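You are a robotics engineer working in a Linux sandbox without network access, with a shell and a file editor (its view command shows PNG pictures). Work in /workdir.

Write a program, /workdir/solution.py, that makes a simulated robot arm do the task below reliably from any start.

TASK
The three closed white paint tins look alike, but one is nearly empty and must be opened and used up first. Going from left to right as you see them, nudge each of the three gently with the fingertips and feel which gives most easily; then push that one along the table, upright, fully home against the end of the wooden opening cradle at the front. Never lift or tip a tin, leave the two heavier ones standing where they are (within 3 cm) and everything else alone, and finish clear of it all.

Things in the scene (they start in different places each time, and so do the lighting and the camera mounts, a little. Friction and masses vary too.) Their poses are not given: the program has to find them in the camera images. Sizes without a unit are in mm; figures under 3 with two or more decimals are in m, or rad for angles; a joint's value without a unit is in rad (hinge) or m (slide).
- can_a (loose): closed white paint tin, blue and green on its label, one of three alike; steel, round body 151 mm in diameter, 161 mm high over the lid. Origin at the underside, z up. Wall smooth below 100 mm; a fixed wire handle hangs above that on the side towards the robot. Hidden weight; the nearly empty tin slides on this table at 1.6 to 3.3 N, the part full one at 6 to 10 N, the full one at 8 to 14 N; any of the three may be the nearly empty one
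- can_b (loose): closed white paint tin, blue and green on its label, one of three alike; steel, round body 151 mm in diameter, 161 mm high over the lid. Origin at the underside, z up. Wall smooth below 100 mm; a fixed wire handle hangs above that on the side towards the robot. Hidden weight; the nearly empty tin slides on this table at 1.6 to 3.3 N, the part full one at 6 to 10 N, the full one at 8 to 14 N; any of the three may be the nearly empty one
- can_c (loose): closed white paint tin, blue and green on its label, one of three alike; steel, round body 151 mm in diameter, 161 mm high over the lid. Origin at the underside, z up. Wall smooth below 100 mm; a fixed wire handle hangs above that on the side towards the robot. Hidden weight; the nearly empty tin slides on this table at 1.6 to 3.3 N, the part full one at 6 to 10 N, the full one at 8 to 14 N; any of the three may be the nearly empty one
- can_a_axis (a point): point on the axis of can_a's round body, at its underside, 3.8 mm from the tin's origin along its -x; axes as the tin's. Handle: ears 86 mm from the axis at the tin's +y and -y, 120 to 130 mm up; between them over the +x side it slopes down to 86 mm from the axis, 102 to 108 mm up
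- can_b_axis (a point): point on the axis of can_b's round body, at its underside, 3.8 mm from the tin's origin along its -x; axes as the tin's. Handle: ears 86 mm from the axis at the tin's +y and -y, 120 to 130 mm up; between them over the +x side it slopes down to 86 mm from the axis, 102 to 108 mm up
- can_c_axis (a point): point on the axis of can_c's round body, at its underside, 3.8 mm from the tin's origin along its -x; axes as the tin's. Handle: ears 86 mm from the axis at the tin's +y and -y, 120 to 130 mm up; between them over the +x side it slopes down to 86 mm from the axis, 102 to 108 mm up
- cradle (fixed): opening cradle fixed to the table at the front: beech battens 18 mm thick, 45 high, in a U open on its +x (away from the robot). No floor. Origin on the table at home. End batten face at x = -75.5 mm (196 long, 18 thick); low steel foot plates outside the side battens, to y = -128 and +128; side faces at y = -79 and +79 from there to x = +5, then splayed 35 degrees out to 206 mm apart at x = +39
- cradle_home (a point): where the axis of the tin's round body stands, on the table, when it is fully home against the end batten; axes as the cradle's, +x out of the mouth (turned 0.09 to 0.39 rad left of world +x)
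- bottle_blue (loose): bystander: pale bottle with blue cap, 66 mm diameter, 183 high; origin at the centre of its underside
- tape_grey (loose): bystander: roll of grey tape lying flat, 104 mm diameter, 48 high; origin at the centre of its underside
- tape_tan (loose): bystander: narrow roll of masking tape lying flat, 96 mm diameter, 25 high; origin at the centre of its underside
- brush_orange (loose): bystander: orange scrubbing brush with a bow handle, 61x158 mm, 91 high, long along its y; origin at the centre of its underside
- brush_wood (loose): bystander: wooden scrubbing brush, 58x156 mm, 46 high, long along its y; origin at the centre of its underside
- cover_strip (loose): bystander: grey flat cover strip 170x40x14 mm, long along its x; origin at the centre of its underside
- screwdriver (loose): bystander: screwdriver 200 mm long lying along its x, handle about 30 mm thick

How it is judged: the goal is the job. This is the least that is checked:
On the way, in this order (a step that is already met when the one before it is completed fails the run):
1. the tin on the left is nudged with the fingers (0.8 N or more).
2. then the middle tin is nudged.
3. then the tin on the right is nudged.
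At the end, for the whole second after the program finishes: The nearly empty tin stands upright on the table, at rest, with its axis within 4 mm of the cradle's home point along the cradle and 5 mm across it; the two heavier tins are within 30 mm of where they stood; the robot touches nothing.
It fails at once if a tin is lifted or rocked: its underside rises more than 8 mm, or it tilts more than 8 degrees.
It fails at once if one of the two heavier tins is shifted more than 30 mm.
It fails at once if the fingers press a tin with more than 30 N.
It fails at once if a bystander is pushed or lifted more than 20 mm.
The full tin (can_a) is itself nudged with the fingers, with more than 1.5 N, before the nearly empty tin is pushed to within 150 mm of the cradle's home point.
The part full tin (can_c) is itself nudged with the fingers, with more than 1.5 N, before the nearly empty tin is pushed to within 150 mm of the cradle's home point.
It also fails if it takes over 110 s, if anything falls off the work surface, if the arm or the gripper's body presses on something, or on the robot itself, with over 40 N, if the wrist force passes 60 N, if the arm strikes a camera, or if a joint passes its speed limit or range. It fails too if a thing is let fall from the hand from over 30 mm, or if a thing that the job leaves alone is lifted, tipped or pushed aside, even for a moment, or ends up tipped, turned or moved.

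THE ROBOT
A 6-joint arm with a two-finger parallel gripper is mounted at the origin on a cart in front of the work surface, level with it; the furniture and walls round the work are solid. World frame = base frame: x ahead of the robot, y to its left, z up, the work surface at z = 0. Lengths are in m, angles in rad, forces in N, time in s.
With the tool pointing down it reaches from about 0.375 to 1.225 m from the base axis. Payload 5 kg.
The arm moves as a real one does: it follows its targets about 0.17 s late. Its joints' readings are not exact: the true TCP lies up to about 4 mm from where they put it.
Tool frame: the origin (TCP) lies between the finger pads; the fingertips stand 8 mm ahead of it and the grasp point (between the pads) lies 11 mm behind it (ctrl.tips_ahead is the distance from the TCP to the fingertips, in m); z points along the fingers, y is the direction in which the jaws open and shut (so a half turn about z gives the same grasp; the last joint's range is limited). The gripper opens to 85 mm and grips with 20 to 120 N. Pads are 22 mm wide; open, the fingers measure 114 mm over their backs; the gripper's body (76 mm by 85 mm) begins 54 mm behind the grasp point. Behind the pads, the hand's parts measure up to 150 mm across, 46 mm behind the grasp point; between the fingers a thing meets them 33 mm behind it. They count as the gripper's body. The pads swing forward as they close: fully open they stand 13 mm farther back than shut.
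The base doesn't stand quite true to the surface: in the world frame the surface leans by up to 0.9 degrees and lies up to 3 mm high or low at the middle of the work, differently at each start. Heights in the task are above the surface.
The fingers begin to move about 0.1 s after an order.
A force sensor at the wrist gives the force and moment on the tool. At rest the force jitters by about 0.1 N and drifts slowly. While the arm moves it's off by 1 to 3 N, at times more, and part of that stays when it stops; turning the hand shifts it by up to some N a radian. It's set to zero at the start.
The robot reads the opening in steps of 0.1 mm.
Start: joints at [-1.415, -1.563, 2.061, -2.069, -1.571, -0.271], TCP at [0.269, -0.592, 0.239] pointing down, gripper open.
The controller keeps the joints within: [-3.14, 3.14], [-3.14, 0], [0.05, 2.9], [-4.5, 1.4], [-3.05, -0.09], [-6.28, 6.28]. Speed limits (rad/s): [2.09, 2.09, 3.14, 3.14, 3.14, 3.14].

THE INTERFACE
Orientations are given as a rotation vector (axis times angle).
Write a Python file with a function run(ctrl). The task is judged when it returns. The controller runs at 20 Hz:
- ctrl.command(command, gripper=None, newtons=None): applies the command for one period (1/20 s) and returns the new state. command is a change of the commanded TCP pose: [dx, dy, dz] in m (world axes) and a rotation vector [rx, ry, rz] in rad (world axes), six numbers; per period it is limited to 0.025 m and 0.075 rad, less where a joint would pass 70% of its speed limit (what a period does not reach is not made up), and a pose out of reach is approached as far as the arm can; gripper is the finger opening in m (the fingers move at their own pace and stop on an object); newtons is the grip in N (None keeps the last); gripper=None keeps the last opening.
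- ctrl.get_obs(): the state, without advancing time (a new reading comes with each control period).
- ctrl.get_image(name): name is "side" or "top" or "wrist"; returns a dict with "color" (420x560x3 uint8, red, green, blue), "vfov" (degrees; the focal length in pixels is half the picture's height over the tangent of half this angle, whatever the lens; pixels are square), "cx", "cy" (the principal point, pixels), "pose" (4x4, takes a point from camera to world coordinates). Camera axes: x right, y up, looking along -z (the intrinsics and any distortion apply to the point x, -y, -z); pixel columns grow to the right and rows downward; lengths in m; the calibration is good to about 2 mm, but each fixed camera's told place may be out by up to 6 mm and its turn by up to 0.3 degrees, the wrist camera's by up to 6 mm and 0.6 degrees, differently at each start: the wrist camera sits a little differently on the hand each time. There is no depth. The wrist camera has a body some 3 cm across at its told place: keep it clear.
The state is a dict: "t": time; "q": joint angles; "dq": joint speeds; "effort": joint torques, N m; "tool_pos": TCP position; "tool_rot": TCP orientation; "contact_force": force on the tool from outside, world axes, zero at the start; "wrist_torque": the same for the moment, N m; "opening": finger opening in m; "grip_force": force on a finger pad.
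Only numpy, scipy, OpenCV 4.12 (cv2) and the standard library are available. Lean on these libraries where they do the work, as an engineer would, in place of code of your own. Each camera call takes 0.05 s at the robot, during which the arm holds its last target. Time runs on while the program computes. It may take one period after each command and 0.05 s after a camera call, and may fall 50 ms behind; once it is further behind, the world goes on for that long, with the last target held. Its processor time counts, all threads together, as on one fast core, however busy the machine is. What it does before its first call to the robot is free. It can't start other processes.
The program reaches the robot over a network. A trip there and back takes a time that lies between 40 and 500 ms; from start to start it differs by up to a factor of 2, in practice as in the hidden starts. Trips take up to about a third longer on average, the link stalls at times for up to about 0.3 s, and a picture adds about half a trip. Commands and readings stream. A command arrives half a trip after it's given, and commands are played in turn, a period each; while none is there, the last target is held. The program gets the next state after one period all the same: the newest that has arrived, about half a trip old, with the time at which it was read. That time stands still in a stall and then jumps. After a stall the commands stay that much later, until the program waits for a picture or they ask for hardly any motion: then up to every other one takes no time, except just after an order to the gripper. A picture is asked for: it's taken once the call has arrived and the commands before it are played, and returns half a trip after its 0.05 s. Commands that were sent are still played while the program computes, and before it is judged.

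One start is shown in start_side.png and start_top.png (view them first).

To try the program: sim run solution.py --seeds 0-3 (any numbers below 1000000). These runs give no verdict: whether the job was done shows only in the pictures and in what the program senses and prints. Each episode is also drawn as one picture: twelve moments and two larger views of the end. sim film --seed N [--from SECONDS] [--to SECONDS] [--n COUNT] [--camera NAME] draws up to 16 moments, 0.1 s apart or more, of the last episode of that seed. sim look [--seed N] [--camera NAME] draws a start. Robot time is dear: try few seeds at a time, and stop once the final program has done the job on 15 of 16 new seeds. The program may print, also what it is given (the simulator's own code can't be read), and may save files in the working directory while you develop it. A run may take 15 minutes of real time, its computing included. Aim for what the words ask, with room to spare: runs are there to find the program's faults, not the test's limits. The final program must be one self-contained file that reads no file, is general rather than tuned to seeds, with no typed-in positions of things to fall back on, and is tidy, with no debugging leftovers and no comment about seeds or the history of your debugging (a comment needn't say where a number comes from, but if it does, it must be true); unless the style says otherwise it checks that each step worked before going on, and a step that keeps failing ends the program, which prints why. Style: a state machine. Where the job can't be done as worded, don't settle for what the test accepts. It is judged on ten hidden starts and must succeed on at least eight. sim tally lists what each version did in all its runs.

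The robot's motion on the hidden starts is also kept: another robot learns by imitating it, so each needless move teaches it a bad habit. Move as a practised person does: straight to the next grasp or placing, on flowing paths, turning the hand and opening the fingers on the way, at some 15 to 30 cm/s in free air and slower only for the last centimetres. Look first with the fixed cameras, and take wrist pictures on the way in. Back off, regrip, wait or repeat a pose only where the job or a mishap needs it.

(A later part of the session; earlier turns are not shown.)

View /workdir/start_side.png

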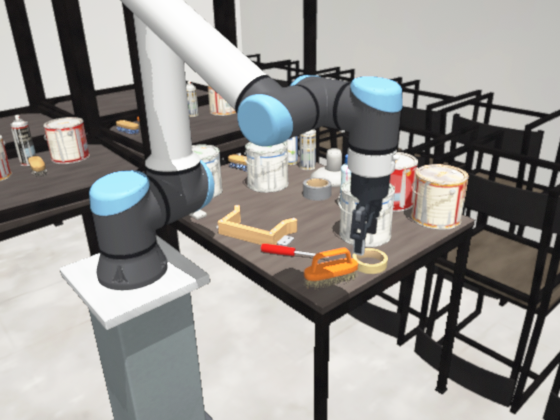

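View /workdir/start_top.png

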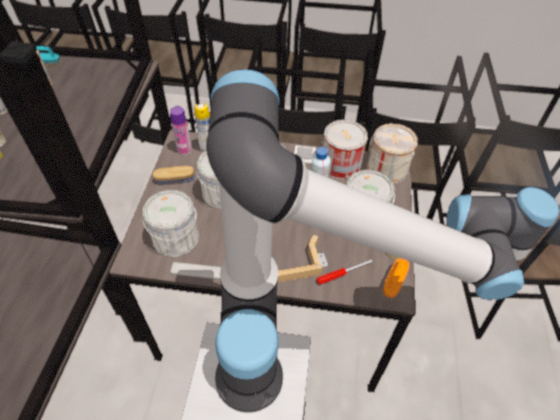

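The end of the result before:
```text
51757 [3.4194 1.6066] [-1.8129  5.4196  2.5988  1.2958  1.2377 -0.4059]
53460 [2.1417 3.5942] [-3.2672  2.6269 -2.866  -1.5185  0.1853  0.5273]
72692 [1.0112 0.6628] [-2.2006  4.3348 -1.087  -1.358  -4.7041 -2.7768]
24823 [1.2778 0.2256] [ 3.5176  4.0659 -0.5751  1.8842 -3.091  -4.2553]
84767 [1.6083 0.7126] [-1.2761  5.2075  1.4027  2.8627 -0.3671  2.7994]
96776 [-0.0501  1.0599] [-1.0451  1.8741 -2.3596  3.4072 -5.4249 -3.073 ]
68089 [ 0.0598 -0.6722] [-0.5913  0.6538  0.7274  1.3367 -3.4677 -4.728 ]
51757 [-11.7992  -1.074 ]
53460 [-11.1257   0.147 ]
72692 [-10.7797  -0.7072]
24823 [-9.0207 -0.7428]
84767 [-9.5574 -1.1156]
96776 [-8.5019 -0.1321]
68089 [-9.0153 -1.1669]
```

```bash
cd /workdir; cat solution.py dev/hook.py > dev/fault.py; cat >> dev/fault.py <<'E'
def _shift(s, r): s.scene.tins[2] += (-0.012, 0.033)
_wrap(Job, 'survey', _shift)
SEAT_ZONE = 0.014
_seat = Job.seat
def _skip(self):
    global SEAT_ZONE
    Job.seat = _seat; SEAT_ZONE = 0.007; self.arm.hold(0.3); self.scene.move_tin(self.tin, self.arm.pose[:2])
    return self.confirm
Job.seat = _skip
E
sim run dev/fault.py --seeds 12
```

```text
seed 12: ran (44.74 s, 0.11 s of it while the program computed)
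  peaks (forces smoothed over 0.04 s; joint_speed as a share of its limit): {'wrist_N': 11.18, 'joint_speed': 0.36}
  printed:
     cam [ 0.0693  0.016  -0.1344] [3.e-04 1.e+00 8.e-04]
     fit [175 118 162 281] [439.0, 336.0, 677.0, 215.0, 637.0, -291.0, 407.0, -33.0, 227.0]
     touch t 9.6 gap 1.4 cmd -4.7 h -0.50 roll 0.00
     touch t 13.9 gap -1.9 cmd -8.7 h -1.30 roll 0.00
    Looking again: the fingertips found no tin where it was seen.
     fit [ 68  59 124 182] [442.0, 334.0, 678.0, 207.0, 640.0, -291.0, 407.0, -34.0, 229.0]
     touch t 24.1 gap -0.8 cmd -7.0 h -1.30 roll 0.00
    Sliding forces, left to right: 6.4, 1.8, 9.5 N.
     push True [420. -31.] room tin 31 hand 28
     touch t 29.0 gap 0.0 cmd -6.1 h -2.02 roll 0.10
     fit [44 80 77 89] [444.0, 331.0, 423.0, -31.0, 643.0, -299.0, 408.0, -36.0, 228.0]
    Looking again: the tin is not home.
     fit [100 115 103 140] [444.0, 331.0, 422.0, -31.0, 642.0, -298.0, 408.0, -37.0, 228.0]
     push True [415. -35.] room tin 1 hand 75
     touch t 39.6 gap -0.9 cmd -3.9 h -2.91 roll 0.00
     seat [-3.7  1.9]
     fit [43 74 72 88] [444.0, 331.0, 408.0, -35.0, 642.0, -298.0, 408.0, -37.0, 228.0]
    The middle tin is home (seen 0.2 mm along and 2.1 mm across from the home point).
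     log 420
seed 12 drawn, picture: /workdir/pics/film_20_12.png
1 run
```

```bash
cd /workdir; sed -n '1,62p;300,345p;365,800p' solution.py; awk 'length>120{print FILENAME": "FNR": "length}' solution.py
```

```text
"""Find the nearly empty paint tin by nudging all three, then push it home into the cradle.

The hand leans back from the tin and touches it low down with both fingertips, which form a V that
keeps the tin centred. States: LOOK, SURVEY, NUDGE (three times), CHOOSE, PUSH (one or two strokes),
SEAT, CONFIRM; RELOCATE after a mishap. Lengths are in m, angles in rad, forces in N.
"""
import itertools

import cv2
import numpy as np
from scipy.interpolate import BSpline, CubicSpline
from scipy.optimize import differential_evolution
from scipy.spatial.transform import Rotation

cv2.setNumThreads(1)

# Shapes of the things.
TIN_R, RIM_R, TIN_H = 0.0755, 0.078, 0.161  # the rims at foot and lid stand a little proud of the body
HANDLE_R, HANDLE_TOP = 0.086, 0.132
CRADLE_H = 0.045
CRADLE_SIDE = [(-0.0755, 0.079), (0.005, 0.079), (0.039, 0.103), (0.0287, 0.1177), (-0.0007, 0.097), (-0.0935, 0.097)]
CRADLE = np.array(CRADLE_SIDE + [(x, -y) for x, y in reversed(CRADLE_SIDE)])  # anticlockwise outline
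CRADLE_YAWS = np.arange(0.04, 0.45, 0.04)
LOW_TOP, ORANGE_TOP, TALL_TOP = 0.048, 0.091, 0.24  # flat bystanders, the orange brush, bottles and the like

# The work cell: the mapped area, the part of it that is table, and keep-out boxes
# (x0, y0, x1, y1, top) round the stacked furniture on the left and the stock along the back edge.
MAP_LO, MAP_HI, CELL = np.array([0.10, -0.70]), np.array([1.00, 0.74]), 0.004
GRID = np.stack(np.meshgrid(*[np.arange(a, b, CELL) for a, b in zip(MAP_LO, MAP_HI)], indexing="ij"), -1)
TABLE_LO, TABLE_HI = np.array([0.29, -0.45]), np.array([0.93, 0.50])
TABLE_MID = (TABLE_LO + TABLE_HI) / 2
ON_TABLE = ((GRID > TABLE_LO) & (GRID < TABLE_HI)).all(-1)
KEEP_OUT = [(0.31, 0.52, 0.39, 0.60, 1.0), (0.45, 0.635, 0.54, 0.74, 1.0),
            (0.10, 0.51, 0.39, 0.74, 0.09), (0.45, 0.625, 1.00, 0.74, 0.13),
            (0.78, -0.47, 1.00, -0.13, TALL_TOP), (0.83, 0.17, 1.00, 0.50, TALL_TOP)]
LEVELS = np.array([LOW_TOP, ORANGE_TOP, 0.13, TALL_TOP, 1.0])
# Where the hand passes to overlook the right and the left half of the table: TCP, heading, tilt.
OVERLOOKS = [((0.57, -0.20, 0.42), -1.14, 0.10), ((0.52, 0.32, 0.42), -1.00, 0.07)]

# The hand, in the tool frame.
OPENING = 0.060
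TIP = np.array([0.011, 0.0, 0.003])  # midway between the two pad corners that touch a tin
TIP_GIVE = 0.002  # how much later than sharp corners the pads are felt to touch
WRIST = np.array([0.0, 0.0, -0.281])
HAND = np.array([(0, s * y, z, r) for s in (1, -1) for y, z, r in
                 [(0.034, -0.008, 0.012), (0.038, -0.030, 0.015), (0.052, -0.055, 0.020), (0.050, -0.085, 0.022)]]
                + [(0, 0, -0.115, 0.043), (0, 0, -0.155, 0.043), (0, 0, -0.195, 0.048), (0, 0, -0.24, 0.05),
                   (*WRIST, 0.06), (0, 0, -0.305, 0.055), (0.069, 0.016, -0.134, 0.022)])  # covering spheres
WRIST_MIN_REACH, WRIST_OFFSET, WRIST_LINK, WRIST_JOINT_R = 0.37, 0.174, 0.12, 0.07

# A hand pose is a 7-vector: the centre of the tin it faces, the fingertips' height, the direction it
# pushes in, its lean backwards and sideways, and the gap between the fingertips and that tin.
X, Y, Z, HEADING, TILT, ROLL, GAP = range(7)
PUSH_HEIGHT, PUSH_TILT, STAND_OFF = 0.066, 0.576, 0.014
ROLLS, MAX_SWING = (0.0, -0.25, 0.25, -0.5, 0.5), 0.18

PERIOD = 0.05
FREE_SPEED, GLANCE_SPEED, PUSH_SPEED, TOUCH_SPEED = 0.28, 0.08, 0.10, 0.016
FREE_ACCEL, PUSH_ACCEL = 0.6, 0.15
TOUCH_FORCE, LIGHT_FORCE, SEAT_FORCE, JAM_FORCE, BUMP_FORCE = 0.8, 4.0, 3.5, 10.0, 15.0
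SEAT_ZONE = 0.007  # the planned push ends this far from home; the rest is done by feel
TOUCH_LEAD, SEAT_LEAD = 0.007, 0.0028  # how far the command may run ahead of the readings

    def fit(self, views):
        """Robust iterated Kalman update. Returns how many edge points bear out each tin and the cradle."""
        self.covariance[12:15, 12:15] += 0.001 ** 2 * np.eye(3)  # the arm's error differs from pose to pose
        before, prior = self.state.copy(), np.linalg.inv(self.covariance)
        for reach in (0.025, 0.014, 0.007, 0.004):
            parts, support = [], np.zeros(5, int)
            for view in views:
                self.correct(view)
                for thing in range(5 if view.name == "wrist" else 4):
                    parts.append(self.measure(view, thing, reach))
                    support[thing] += (abs(parts[-1][1]) < 3).sum()
            rows, offsets, spreads = (np.concatenate(part) for part in zip(*parts))
            step = np.zeros_like(before)
            for _ in range(5):
                weighted = rows.T / (1 + ((offsets - rows @ step) / spreads) ** 2) / (3 * spreads) ** 2
                information = weighted @ rows + prior
                step = np.linalg.solve(information, weighted @ offsets - prior @ (self.state - before))
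            self.state += step
        self.covariance = np.linalg.inv(information)
        for view in views:
            self.correct(view)
        return support[:4]


def map_clutter(views, scene):
    """Heights of everything on the table but the tins and the cradle. A cell is taken if the wrist
    camera sees something there and no camera sees bare table."""
    bare = [cv2.morphologyEx(view.table, cv2.MORPH_OPEN, disc(2)) for view in views]
    solid, tall = np.ones((2,) + GRID.shape[:2], np.uint8)
    for z in np.linspace(0, 0.15, 6):
        tall &= np.max([view.plan(mask, z) for view, mask in zip(views, bare)], 0) < 0.5
        solid = tall.copy() if z == 0 else solid
    rim = (HANDLE_R + 0.008) * unit(np.linspace(0, 2 * np.pi, 24))
    shown, behind_tins, orange = np.zeros((3,) + GRID.shape[:2], np.uint8)
    for view in (v for v in views if v.name == "wrist"):
        tins = np.zeros_like(view.table)
        for tin in scene.tins:
            corners = view.project(np.vstack([lift(tin + rim, z) for z in (0, TIN_H)]))
            cv2.fillConvexPoly(tins, cv2.convexHull(np.int32(np.clip(corners, -5000, 5000))), 1)
        things = (1 - view.table) * (1 - tins) * cv2.erode(view.lit, disc(3))
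        shown |= view.plan(cv2.morphologyEx(things, cv2.MORPH_OPEN, disc(2)), 0) > 0.5
        behind_tins |= view.plan(tins, 0) > 0.5
        orange |= view.plan(cv2.morphologyEx(view.orange, cv2.MORPH_OPEN, disc(3)), 0.06) > 0.5
    shown &= solid & ON_TABLE
    taken = (shown | cv2.dilate(shown, disc(7)) & ~behind_tins) & solid & ON_TABLE
    rotations = Rotation.from_euler("ZXY", angles).as_matrix().reshape(poses.shape[:-1] + (3, 3)) * (1, -1, -1)
    behind = np.sqrt(TIN_R ** 2 - (OPENING / 2 * np.cos(poses[..., ROLL])) ** 2) - TIP_GIVE + poses[..., GAP]
    tips = lift(poses[..., :2] - behind[..., None] * unit(poses[..., HEADING]), poses[..., Z])
    return tips - rotations @ TIP, rotations


def pose_at(tcp, heading, tilt):
    """The hand pose that puts the TCP at a point in free air."""
    pose = hand_pose((0, 0), 0, heading, tilt, gap=0.04)
    pose[:3] = tcp - tool_frames(pose)[0]
    return pose


def changed(pose, **fields):
    pose = pose.copy()
    for name, value in fields.items():
        pose[{"z": Z, "tilt": TILT, "roll": ROLL, "gap": GAP}[name]] = value
    return pose


def spline(controls, count=120):
    """A smooth path guided by control poses (second last axis), from the first to the last."""
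    n = controls.shape[-2]
    knots = np.r_[0, 0, 0, np.linspace(0, 1, n - 2), 1, 1, 1]
    return BSpline(knots, np.eye(n), 3)(np.linspace(0, 1, count)) @ controls


def crowding(clearance, wanted):
    """Cost of passing closer than wanted, over the last axis."""
    short = (np.clip(wanted - clearance, 0, None) / wanted) ** 2
    return short.max(-1) + 3 * short.max(-1) ** 2 + 2 * short.mean(-1)


class Planner:
    """Chooses among candidate paths by the room they leave. The tin being pushed is no obstacle."""

    def __init__(self, scene, clutter, pushed=None):
        self.scene = scene
        heights = clutter.copy()
        for x0, y0, x1, y1, top in KEEP_OUT:
            (j0, i0), (j1, i1) = map_pixels([(x0, y0), (x1, y1)])
            heights[i0:i1 + 1, j0:j1 + 1] = np.maximum(heights[i0:i1 + 1, j0:j1 + 1], top)
        cradle = cv2.fillPoly(np.zeros(heights.shape, np.uint8), [map_pixels(scene.cradle_corners())], 1)
        heights = np.maximum(heights, cradle * CRADLE_H)
        self.tins = [tin.copy() for k, tin in enumerate(scene.tins) if k != pushed]
        self.layers = [(top, CELL * cv2.distanceTransform(np.uint8(heights <= low + 1e-6), cv2.DIST_L2, 5))
                       for low, top in zip(np.r_[0, LEVELS], LEVELS)]

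    def clearance(self, points):
        flat = points.reshape(-1, points.shape[-2], 3).astype(np.float32)
        uv = np.clip((flat[..., :2] - MAP_LO) / CELL, 0, np.array(GRID.shape[:2]) - 1)[..., ::-1].astype(np.float32)
        z = flat[..., 2]
        gaps = [(top, sample(field, uv)) for top, field in self.layers]
        for x, y in self.tins:
            distance = cv2.magnitude(flat[..., 0] - float(x), flat[..., 1] - float(y))
            gaps += [(HANDLE_TOP, np.maximum(distance - HANDLE_R, 0)), (TIN_H, np.maximum(distance - RIM_R, 0))]
        squares = [gap ** 2 + np.maximum(z - float(top), 0) ** 2 for top, gap in gaps]
        return np.sqrt(np.min(squares, 0)).reshape(points.shape[:-1])

    def hand_room(self, poses):
        """Least clearance of the hand and the wrist joints at each pose."""
        positions, rotations = tool_frames(poses)
        wrist = positions + rotations @ WRIST
        reach = norm(wrist[..., :2])
        shoulder = bearing(wrist) - np.arcsin(np.minimum(WRIST_OFFSET / reach, 1))
        link = np.cross(lift(unit(shoulder + np.pi / 2), 0), rotations[..., 2])
        joint = wrist + WRIST_LINK * link / norm(link)[..., None]
        centres = positions[..., None, :] + HAND[:, :3] @ np.swapaxes(rotations, -1, -2)
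        room = self.clearance(np.concatenate([centres, joint[..., None, :]], -2)) - np.r_[HAND[:, 3], WRIST_JOINT_R]
        return np.minimum(room.min(-1), reach - WRIST_MIN_REACH)

    def tin_room(self, poses):
        return self.clearance(lift(poses[..., :2], 0)) - TIN_R

    def nudge(self, k, heading):
        """The stand-off pose for nudging tin k rightwards, turned little from the present heading."""
        tin = self.scene.tins[k]
        headings, rolls = np.array(list(itertools.product(np.arange(-1.5, -0.25, 0.1), ROLLS))).T
        pressed = hand_pose(tin + 0.01 * unit(headings), PUSH_HEIGHT + self.scene.height(tin), headings, roll=rolls)
        waiting = hand_pose(tin, pressed[:, Z], headings, roll=rolls, gap=STAND_OFF)
        room = self.hand_room(np.stack([waiting + 0.01 * np.eye(7)[GAP], pressed], 1))
        cost = (crowding(room, 0.035) + 0.3 * crowding(self.tin_room(pressed[:, None]), 0.02)
                + 0.3 * abs(wrap(headings - heading)) + 1.2 * abs(rolls))
        best = cost.argmin()
        if room[best].min() < 0.002:
            raise Failure("there is no room for the hand beside a tin")
        return waiting[best]

    def transfer(self, start, goal):
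        """A flowing free-air path to a stand-off pose: back off, rise and straighten as far as needed, come in."""
        turn = wrap(goal[HEADING] - start[HEADING])
        turns = [turn] if abs(turn) < 2.2 else [turn, turn - 2 * np.pi * np.sign(turn)]
        turn, rise, back, lean, lead = np.array(list(itertools.product(
            turns, np.arange(0, 0.21, 0.035), (0.03, 0.05, 0.075), (1, 0.55, 0.1), (0.1, 0.3)))).T
        end = np.tile(goal, (len(turn), 1))
        end[:, HEADING] = start[HEADING] + turn
        controls = start + np.c_[0 * lead, 0 * lead, lead / 4, lead + 0.1, 0.9 - lead, 1 - lead / 4, 1 + 0 * lead,
                                 1 + 0 * lead][..., None] * (end - start)[:, None]
        controls[:, 1:7, Z] = np.maximum(controls[:, 1:7, Z], goal[Z] + rise[:, None] * (0.05, 0.7, 1, 1, 0.7, 0.1))
        controls[:, 1:7, GAP] = np.maximum(controls[:, 1:7, GAP], 0.012 + (back[:, None] - 0.012) * (0.4, 1, 1, 1, 1, 0.6))
        controls[:, 2:6, TILT:GAP] *= (1 - (1 - lean[:, None]) * (0.3, 1, 1, 0.3))[..., None]
        paths = spline(controls, 36)
        tips, rotations = tool_frames(paths)
        length = sum(norm(np.diff(track, axis=1)).sum(1) for track in (tips, tips + rotations @ WRIST)) / 2
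        wanted = np.minimum(0.03, 0.003 + 0.3 * np.minimum(norm(tips - tips[:, :1]), norm(tips - tips[:, -1:])))
        room = self.hand_room(paths)
        allowed = np.minimum(room[:, :1], 0) * (norm(tips - tips[:, :1]) < 0.02)  # it may start out touching a tin
        best = (1.2 * crowding(room - allowed, wanted) + length).argmin()
        if (room - allowed)[best].min() < -0.003:
            raise Failure("there is no free path for the hand")
        return spline(controls[best], 160)

    def strokes(self, start, end, first, last, roll, count):
        """Pushes along cubic curves, from direction first to direction last. The hand turns a little ahead
        of the path, which keeps the tin in the V. To pass an obstacle it may start out leaning sideways
        (roll), and if it leans far it also swings a little to that side."""
        handle = norm(end - start)[..., None] / 3
        controls = np.stack(np.broadcast_arrays(start, start + handle * unit(first), end - handle * unit(last), end), 1)
        xy, s = spline(controls, count), np.linspace(0, 1, count)
        ahead = s + 0.4 * s * (1 - s)
        tangent = np.c_[(1 - ahead) ** 2, 2 * ahead * (1 - ahead), ahead ** 2] @ np.diff(controls, axis=1)
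        heading = first[:, None] + wrap(bearing(tangent) - first[:, None])
        heading += MAX_SWING * (roll[:, None] / max(ROLLS)) ** 3 * np.cos(np.pi / 2 * s) ** 2
        return hand_pose(xy, PUSH_HEIGHT + self.scene.height(xy), heading,
                         roll=roll[:, None] * np.cos(np.pi / 2 * s ** 2) ** 2)

    def stroke_cost(self, poses):
        steps = norm(np.diff(poses[..., :2], axis=1))
        bend = abs(np.diff(poses[..., HEADING], axis=1)) / (steps + 1e-6) * MIN_TURN_RADIUS
        return (crowding(self.tin_room(poses)[:, 1:], 0.022) + crowding(self.hand_room(poses), 0.03)
                + 3 * crowding(2 - bend, 1) + 0.3 * (bend ** 2).mean(1) + steps.sum(1) + 0.6 * abs(poses[:, 0, ROLL]))

    def best_route(self, route, bounds):
        """Tune a route (parameters to a list of strokes). Returns its cost and its first stroke."""
        result = differential_evolution(lambda p: sum(map(self.stroke_cost, route(p, 14))), bounds, maxiter=24, popsize=10,
                                        tol=0, rng=0, polish=False, vectorized=True, updating="deferred")
        return result.fun, route(result.x[:, None], 80)[0][0]

    def push(self, k):
        """The next stroke for tin k and whether it ends in the cradle. If one stroke would bend too
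        sharply or crowd something, it ends before the mouth, to be followed by one from behind."""
        tin, home, yaw = self.scene.tins[k], self.scene.cradle[:2], self.scene.cradle[2]
        inward, (depth, across) = yaw - np.pi, self.scene.from_home(k)
        mouth, end = home + 0.035 * unit(yaw), home + SEAT_ZONE * unit(yaw)
        if depth < 0.06 and abs(across) < 0.03:
            xy = np.linspace(tin, end, 30)
            return hand_pose(xy, PUSH_HEIGHT + self.scene.height(xy), inward), True

        def direct(p, count, start=tin):
            return [self.strokes(start, mouth, bearing(mouth - start) + p[0], inward + p[1], p[2], count)]

        def staged(p, count):
            stage = home + turned(p[:2].T, yaw)
            line = bearing(stage - tin)
            return ([self.strokes(tin, stage, line + p[2], line + p[3], p[4], count)]
                    + direct([p[5], p[6], 0 * p[6]], count, stage))

        swerve, skew, roll = (-0.5, 0.5), (-0.2, 0.2), (min(ROLLS), max(ROLLS))
        (cost, path), final = self.best_route(direct, [swerve, skew, roll]), True
        if cost > 2 * STROKE_COST and norm(tin - home) > 0.19:
            other_cost, other = self.best_route(staged, [(0.09, 0.16), (-0.03, 0.03), swerve, swerve, roll, swerve, skew])
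            if other_cost + STROKE_COST < cost:
                path, final = other, False
        if self.hand_room(path).min() < -0.003 or self.tin_room(path[None, 8:]).min() < -0.004:
            raise Failure("there is no free way for the tin to the cradle")
        if final:
            last = hand_pose(end, path[-1, Z], path[-1, HEADING] + 0.5 * wrap(inward - path[-1, HEADING]))
            path = np.vstack([path, np.linspace(path[-1], last, 12)[1:]])
        return path, final


# ------------------------------------------------------------------------------------ moving

class Arm:
    """Streams hand poses to the controller and keeps the readings."""

    def __init__(self, ctrl):
        self.ctrl = ctrl
        self.readings = [ctrl.get_obs()]
        self.position = np.array(self.readings[0]["tool_pos"])
        self.rotation = Rotation.from_rotvec(self.readings[0]["tool_rot"]).as_matrix()
        self.pose = pose_at(self.position, bearing(self.rotation[:, 0]), 0)
        self.speed, self.touching_until = 0.0, 0.0

    def step(self, pose):
        position, rotation = tool_frames(pose)
        turn = Rotation.from_matrix(rotation @ self.rotation.T).as_rotvec()
        reading = self.ctrl.command(np.r_[position - self.position, turn], gripper=OPENING)
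        self.pose, self.position, self.rotation = pose.copy(), position, rotation
        if reading["t"] > self.readings[-1]["t"]:
            self.readings.append(reading)
        if pose[GAP] < 0.004:
            self.touching_until = reading["t"] + 1.0

    def hold(self, seconds):
        until, self.speed = self.readings[-1]["t"] + seconds, 0.0
        while self.readings[-1]["t"] < until:
            self.step(self.pose)

    def forces(self, count):
        return np.array([reading["contact_force"] for reading in self.readings[-count:]])

    def lags(self, count):
        """How far the latest readings are behind the commanded pose, along the heading."""
        positions = np.array([reading["tool_pos"] for reading in self.readings[-count:]])
        return (self.position - positions)[:, :2] @ unit(self.pose[HEADING])

    def resistance(self, zero, count=3):
        return (zero - self.forces(count))[:, :2] @ unit(self.pose[HEADING])

    def follow(self, path, speed=FREE_SPEED, end_speed=0.0, accel=FREE_ACCEL, watch=None):
        """Run along a path with limited speed and acceleration, calling watch after every period."""
        positions, rotations = tool_frames(path)
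        moves = np.diff(positions, axis=0)
        turns = Rotation.from_matrix(rotations[1:] @ np.swapaxes(rotations[:-1], 1, 2)).magnitude()
        wrist = norm(np.diff(positions + rotations @ WRIST, axis=0))
        steps = np.max([norm(moves), 0.23 * turns, 0.75 * wrist], 0) + 1e-9
        marks = np.r_[0, np.cumsum(steps)]
        bend = norm(np.diff(moves / steps[:, None], axis=0)) / steps[1:] + 1e-9
        limits = np.r_[speed, np.clip(np.sqrt(FREE_ACCEL / bend), min(0.04, speed), speed), end_speed]
        limits = np.sqrt(np.minimum.accumulate((limits ** 2 + 2 * accel * marks)[::-1])[::-1] - 2 * accel * marks + 1e-12)
        done = 0.0
        while done < marks[-1]:
            allowed = np.sqrt(np.interp(done + self.speed * PERIOD / 2, marks, limits ** 2))
            self.speed = min(self.speed + accel * PERIOD, max(allowed, 0.01))
            done = min(done + self.speed * PERIOD, marks[-1])
            self.step(np.array([np.interp(done, marks, column) for column in path.T]))
            (watch or self.watch_bumps)()
        self.speed = min(self.speed, end_speed)

    def watch_bumps(self):
        if self.readings[-1]["t"] > self.touching_until and norm(self.forces(3)).min() > BUMP_FORCE:
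            raise Failure("the hand bumped into something")

    def touch(self, lead=TOUCH_LEAD):
        """Creep in from the stand-off until the fingertips meet the tin.
        Returns the force reading in free air and the gap at which the tin was met."""
        first = len(self.readings)
        while self.pose[GAP] > -0.022:
            advance = np.clip(lead - self.lags(1)[0], 0.0001, TOUCH_SPEED * PERIOD)
            self.speed = advance / PERIOD
            self.step(changed(self.pose, gap=self.pose[GAP] - advance))
            count = len(self.readings) - first + 2
            gaps = self.pose[GAP] + self.lags(count)
            if gaps[-1] > 0.007:
                continue
            zero = np.median(self.forces(count)[:max(count - 4, 1)][-14:], 0)
            felt = self.resistance(zero)
            if felt.mean() > TOUCH_FORCE and felt[1:].min() > TOUCH_FORCE:
                return zero, gaps[-3:-1].mean()
        raise Mishap("the fingertips found no tin where it was seen")

    def settle_on_tin(self):
        """Restate the pose as touching the tin where the hand has now put it."""
        self.pose[:2] -= self.pose[GAP] * unit(self.pose[HEADING])
        self.pose[GAP] = 0
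        return self.pose[:2].copy()

    def withdraw(self):
        """Back away from the tin and rise until the wrist camera overlooks it."""
        pose, away = self.pose, max(self.pose[GAP], 0.035)
        self.follow(spline(np.array([pose, changed(pose, gap=0.85 * away), changed(pose, gap=away, z=pose[Z] + 0.05),
                                     changed(pose, gap=away, z=max(pose[Z], 0.24), tilt=0.35)])))


# ----------------------------------------------------------------------------------- the job

class Job:
    """The state machine: each state method does its step, checks it and returns the next state."""

    def __init__(self, ctrl):
        self.ctrl, self.arm = ctrl, Arm(ctrl)
        self.camera_in_tool = self.views = self.cradle = self.scene = self.clutter = self.free_force = None
        self.to_nudge, self.sliding_forces, self.compared = [0, 1, 2], np.zeros(3), False
        self.tin, self.resume, self.mishaps, self.strokes = 0, None, 0, 0

    def run(self):
        state = self.look
        while state:
            try:
                state = state()
            except Mishap as mishap:
                self.mishaps += 1
                if self.mishaps > MAX_MISHAPS:
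                    self.arm.withdraw()
                    raise Failure(f"it keeps going wrong: {mishap}")
                print(f"Looking again: {mishap}.")
                state = self.relocate

    def view(self, name):
        return View(name, self.ctrl.get_image(name), self.camera_in_tool)

    def planner(self, pushed=None):
        return Planner(self.scene, self.clutter, pushed)

    def look(self):
        """Note where the wrist camera sits on the resting hand, and find the cradle with the fixed cameras."""
        tool = np.eye(4)
        tool[:3, :3], tool[:3, 3] = self.arm.rotation, self.arm.position
        self.camera_in_tool = np.linalg.solve(tool, self.ctrl.get_image("wrist")["pose"])
        self.views = [self.view("side"), self.view("top")]
        self.cradle = find_cradle(self.views)
        if self.cradle is None:
            raise Failure("the cradle is not to be seen")
        return self.survey

    def survey(self):
        """Cross the table towards the left tin, taking a wrist picture over each half."""
        stops = np.array([self.arm.pose] + [pose_at(*overlook) for overlook in OVERLOOKS])
        route = CubicSpline([0, 1, 2], stops, bc_type="natural")
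        for leg, end_speed in enumerate((GLANCE_SPEED, 0.0)):
            self.arm.follow(route(np.linspace(leg, leg + 1, 60)), end_speed=end_speed)
            self.views.append(self.view("wrist"))
        self.views.append(self.view("top"))
        lids = find_lids(self.views[1:])
        if len(lids) < 3:
            raise Failure(f"only {len(lids)} of the three tins can be seen")
        self.scene = Scene(lids, self.cradle)
        if self.scene.fit(self.views).min() < 25:
            raise Failure("the outlines of the tins and the cradle do not match the pictures")
        self.clutter = map_clutter(self.views, self.scene)
        return self.nudge

    def nudge(self):
        """Slide the next tin a few millimetres and note the force it takes."""
        self.tin, self.resume = self.to_nudge[0], self.nudge
        pose = self.planner(self.tin).nudge(self.tin, self.arm.pose[HEADING])
        self.arm.follow(self.planner().transfer(self.arm.pose, pose), end_speed=TOUCH_SPEED)
        zero, gap = self.arm.touch()
        self.arm.hold(0.25)
        force = np.median(self.arm.resistance(zero, 6))
        if force < TOUCH_FORCE:
            raise Mishap("the touch on a tin did not last")
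        self.scene.feel_tin(self.tin, unit(pose[HEADING]), -gap)
        self.scene.move_tin(self.tin, self.arm.settle_on_tin(), 0.004)
        self.sliding_forces[self.tin] = force
        self.to_nudge.pop(0)
        return self.nudge if self.to_nudge else self.choose

    def choose(self):
        """Take the tin that gave most easily; if two felt alike, feel those two once more."""
        order = np.argsort(self.sliding_forces)
        lightest, second = self.sliding_forces[order[:2]]
        print("Sliding forces, left to right: {:.1f}, {:.1f}, {:.1f} N.".format(*self.sliding_forces))
        if lightest < LIGHT_FORCE and second > 1.25 * lightest:
            self.tin = order[0]
            return self.push
        if self.compared:
            self.arm.withdraw()
            raise Failure("no tin is clearly the nearly empty one")
        self.to_nudge, self.compared = sorted(order[:2]), True
        return self.nudge

    def push(self):
        """One stroke: get behind the tin, meet it gently and push it along the planned path."""
        self.resume = self.push
        self.strokes += 1
        if self.strokes > 6:
            self.arm.withdraw()
            raise Failure("the tin does not get to the cradle")
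        path, final = self.planner(self.tin).push(self.tin)
        self.arm.follow(self.planner().transfer(self.arm.pose, changed(path[0], gap=STAND_OFF)), end_speed=TOUCH_SPEED)
        path[:, HEADING] += self.arm.pose[HEADING] - path[0, HEADING]
        near_home = norm(self.scene.from_home(self.tin)) < 0.02
        self.free_force, _ = self.arm.touch(SEAT_LEAD if near_home else TOUCH_LEAD)
        self.arm.settle_on_tin()
        ahead = (path[:, :2] - self.arm.pose[:2]) @ unit(path[0, HEADING]) > 0.001

        def watch():
            self.scene.tins[self.tin] = self.arm.pose[:2]
            if self.arm.resistance(self.free_force, 2).min() > JAM_FORCE:
                raise Mishap("the tin jammed")

        if ahead.sum() > 1 and not near_home:
            path = path[ahead.argmax():]
            path[:, :2] += np.linspace(1, 0, len(path))[:, None] * (self.arm.pose[:2] - path[0, :2])
            self.arm.follow(path, PUSH_SPEED, 0.012 if final else 0.0, PUSH_ACCEL, watch)
        if final:
            return self.seat
        self.scene.move_tin(self.tin, self.arm.pose[:2])
        if self.scene.fit([self.view("side")])[self.tin] < 8:
            raise Mishap("the tin is not where it was pushed to")
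        if norm(self.scene.tins[self.tin] - self.arm.pose[:2]) < 0.008:  # still in the V, which places it best
            self.scene.tins[self.tin] = self.arm.pose[:2]
        return self.push

    def seat(self):
        """Ease the tin against the end batten. The command never leads the reading by much, which
        bounds the force however late the readings come."""
        arm, home, yaw = self.arm, self.scene.cradle[:2], self.scene.cradle[2]
        sliding = np.median(arm.forces(10), 0)
        while arm.resistance(sliding, 1)[0] < SEAT_FORCE and arm.resistance(self.free_force, 1)[0] < JAM_FORCE:
            if (arm.pose[:2] - home) @ unit(yaw) < -0.015:
                raise Mishap("the end batten was not felt")
            pose = arm.pose.copy()
            pose[:2] -= np.clip(SEAT_LEAD - arm.lags(1)[0], 0, 0.0005) * unit(yaw)
            arm.step(pose)
        arm.speed = 0.02
        self.scene.move_tin(self.tin, arm.pose[:2])
        return self.confirm

    def confirm(self):
        """Get clear and check from above that the tin is home."""
        self.arm.withdraw()
        support = self.scene.fit([self.view("top"), self.view("wrist")])
        depth, across = self.scene.from_home(self.tin)
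        if support[self.tin] < 8 or depth > 0.007 or abs(across) > 0.008:
            raise Mishap("the tin is not home")
        print(f"The {('left', 'middle', 'right')[self.tin]} tin is home "
              f"(seen {1000 * depth:.1f} mm along and {1000 * across:.1f} mm across from the home point).")
        return None

    def relocate(self):
        """After a mishap, find the tin in hand again from above and resume."""
        if self.arm.pose[Z] < 0.2:
            self.arm.withdraw()
        views = [self.view(name) for name in ("wrist", "top", "side")]
        others = np.delete(self.scene.tins, self.tin, 0)
        lids = [lid for lid in find_lids(views[:2]) if norm(others - lid).min() > TIN_R]
        self.scene.move_tin(self.tin, lids[0] if lids else self.scene.tins[self.tin], 0.05)
        if self.scene.fit(views)[self.tin] < 15:
            raise Failure("the tin cannot be found again")
        return self.resume


def run(ctrl):
    try:
        Job(ctrl).run()
    except Failure as failure:
        print(f"Stopped: {failure}.")
solution.py: 464: 123
solution.py: 499: 123
solution.py: 525: 122
solution.py: 585: 122
```

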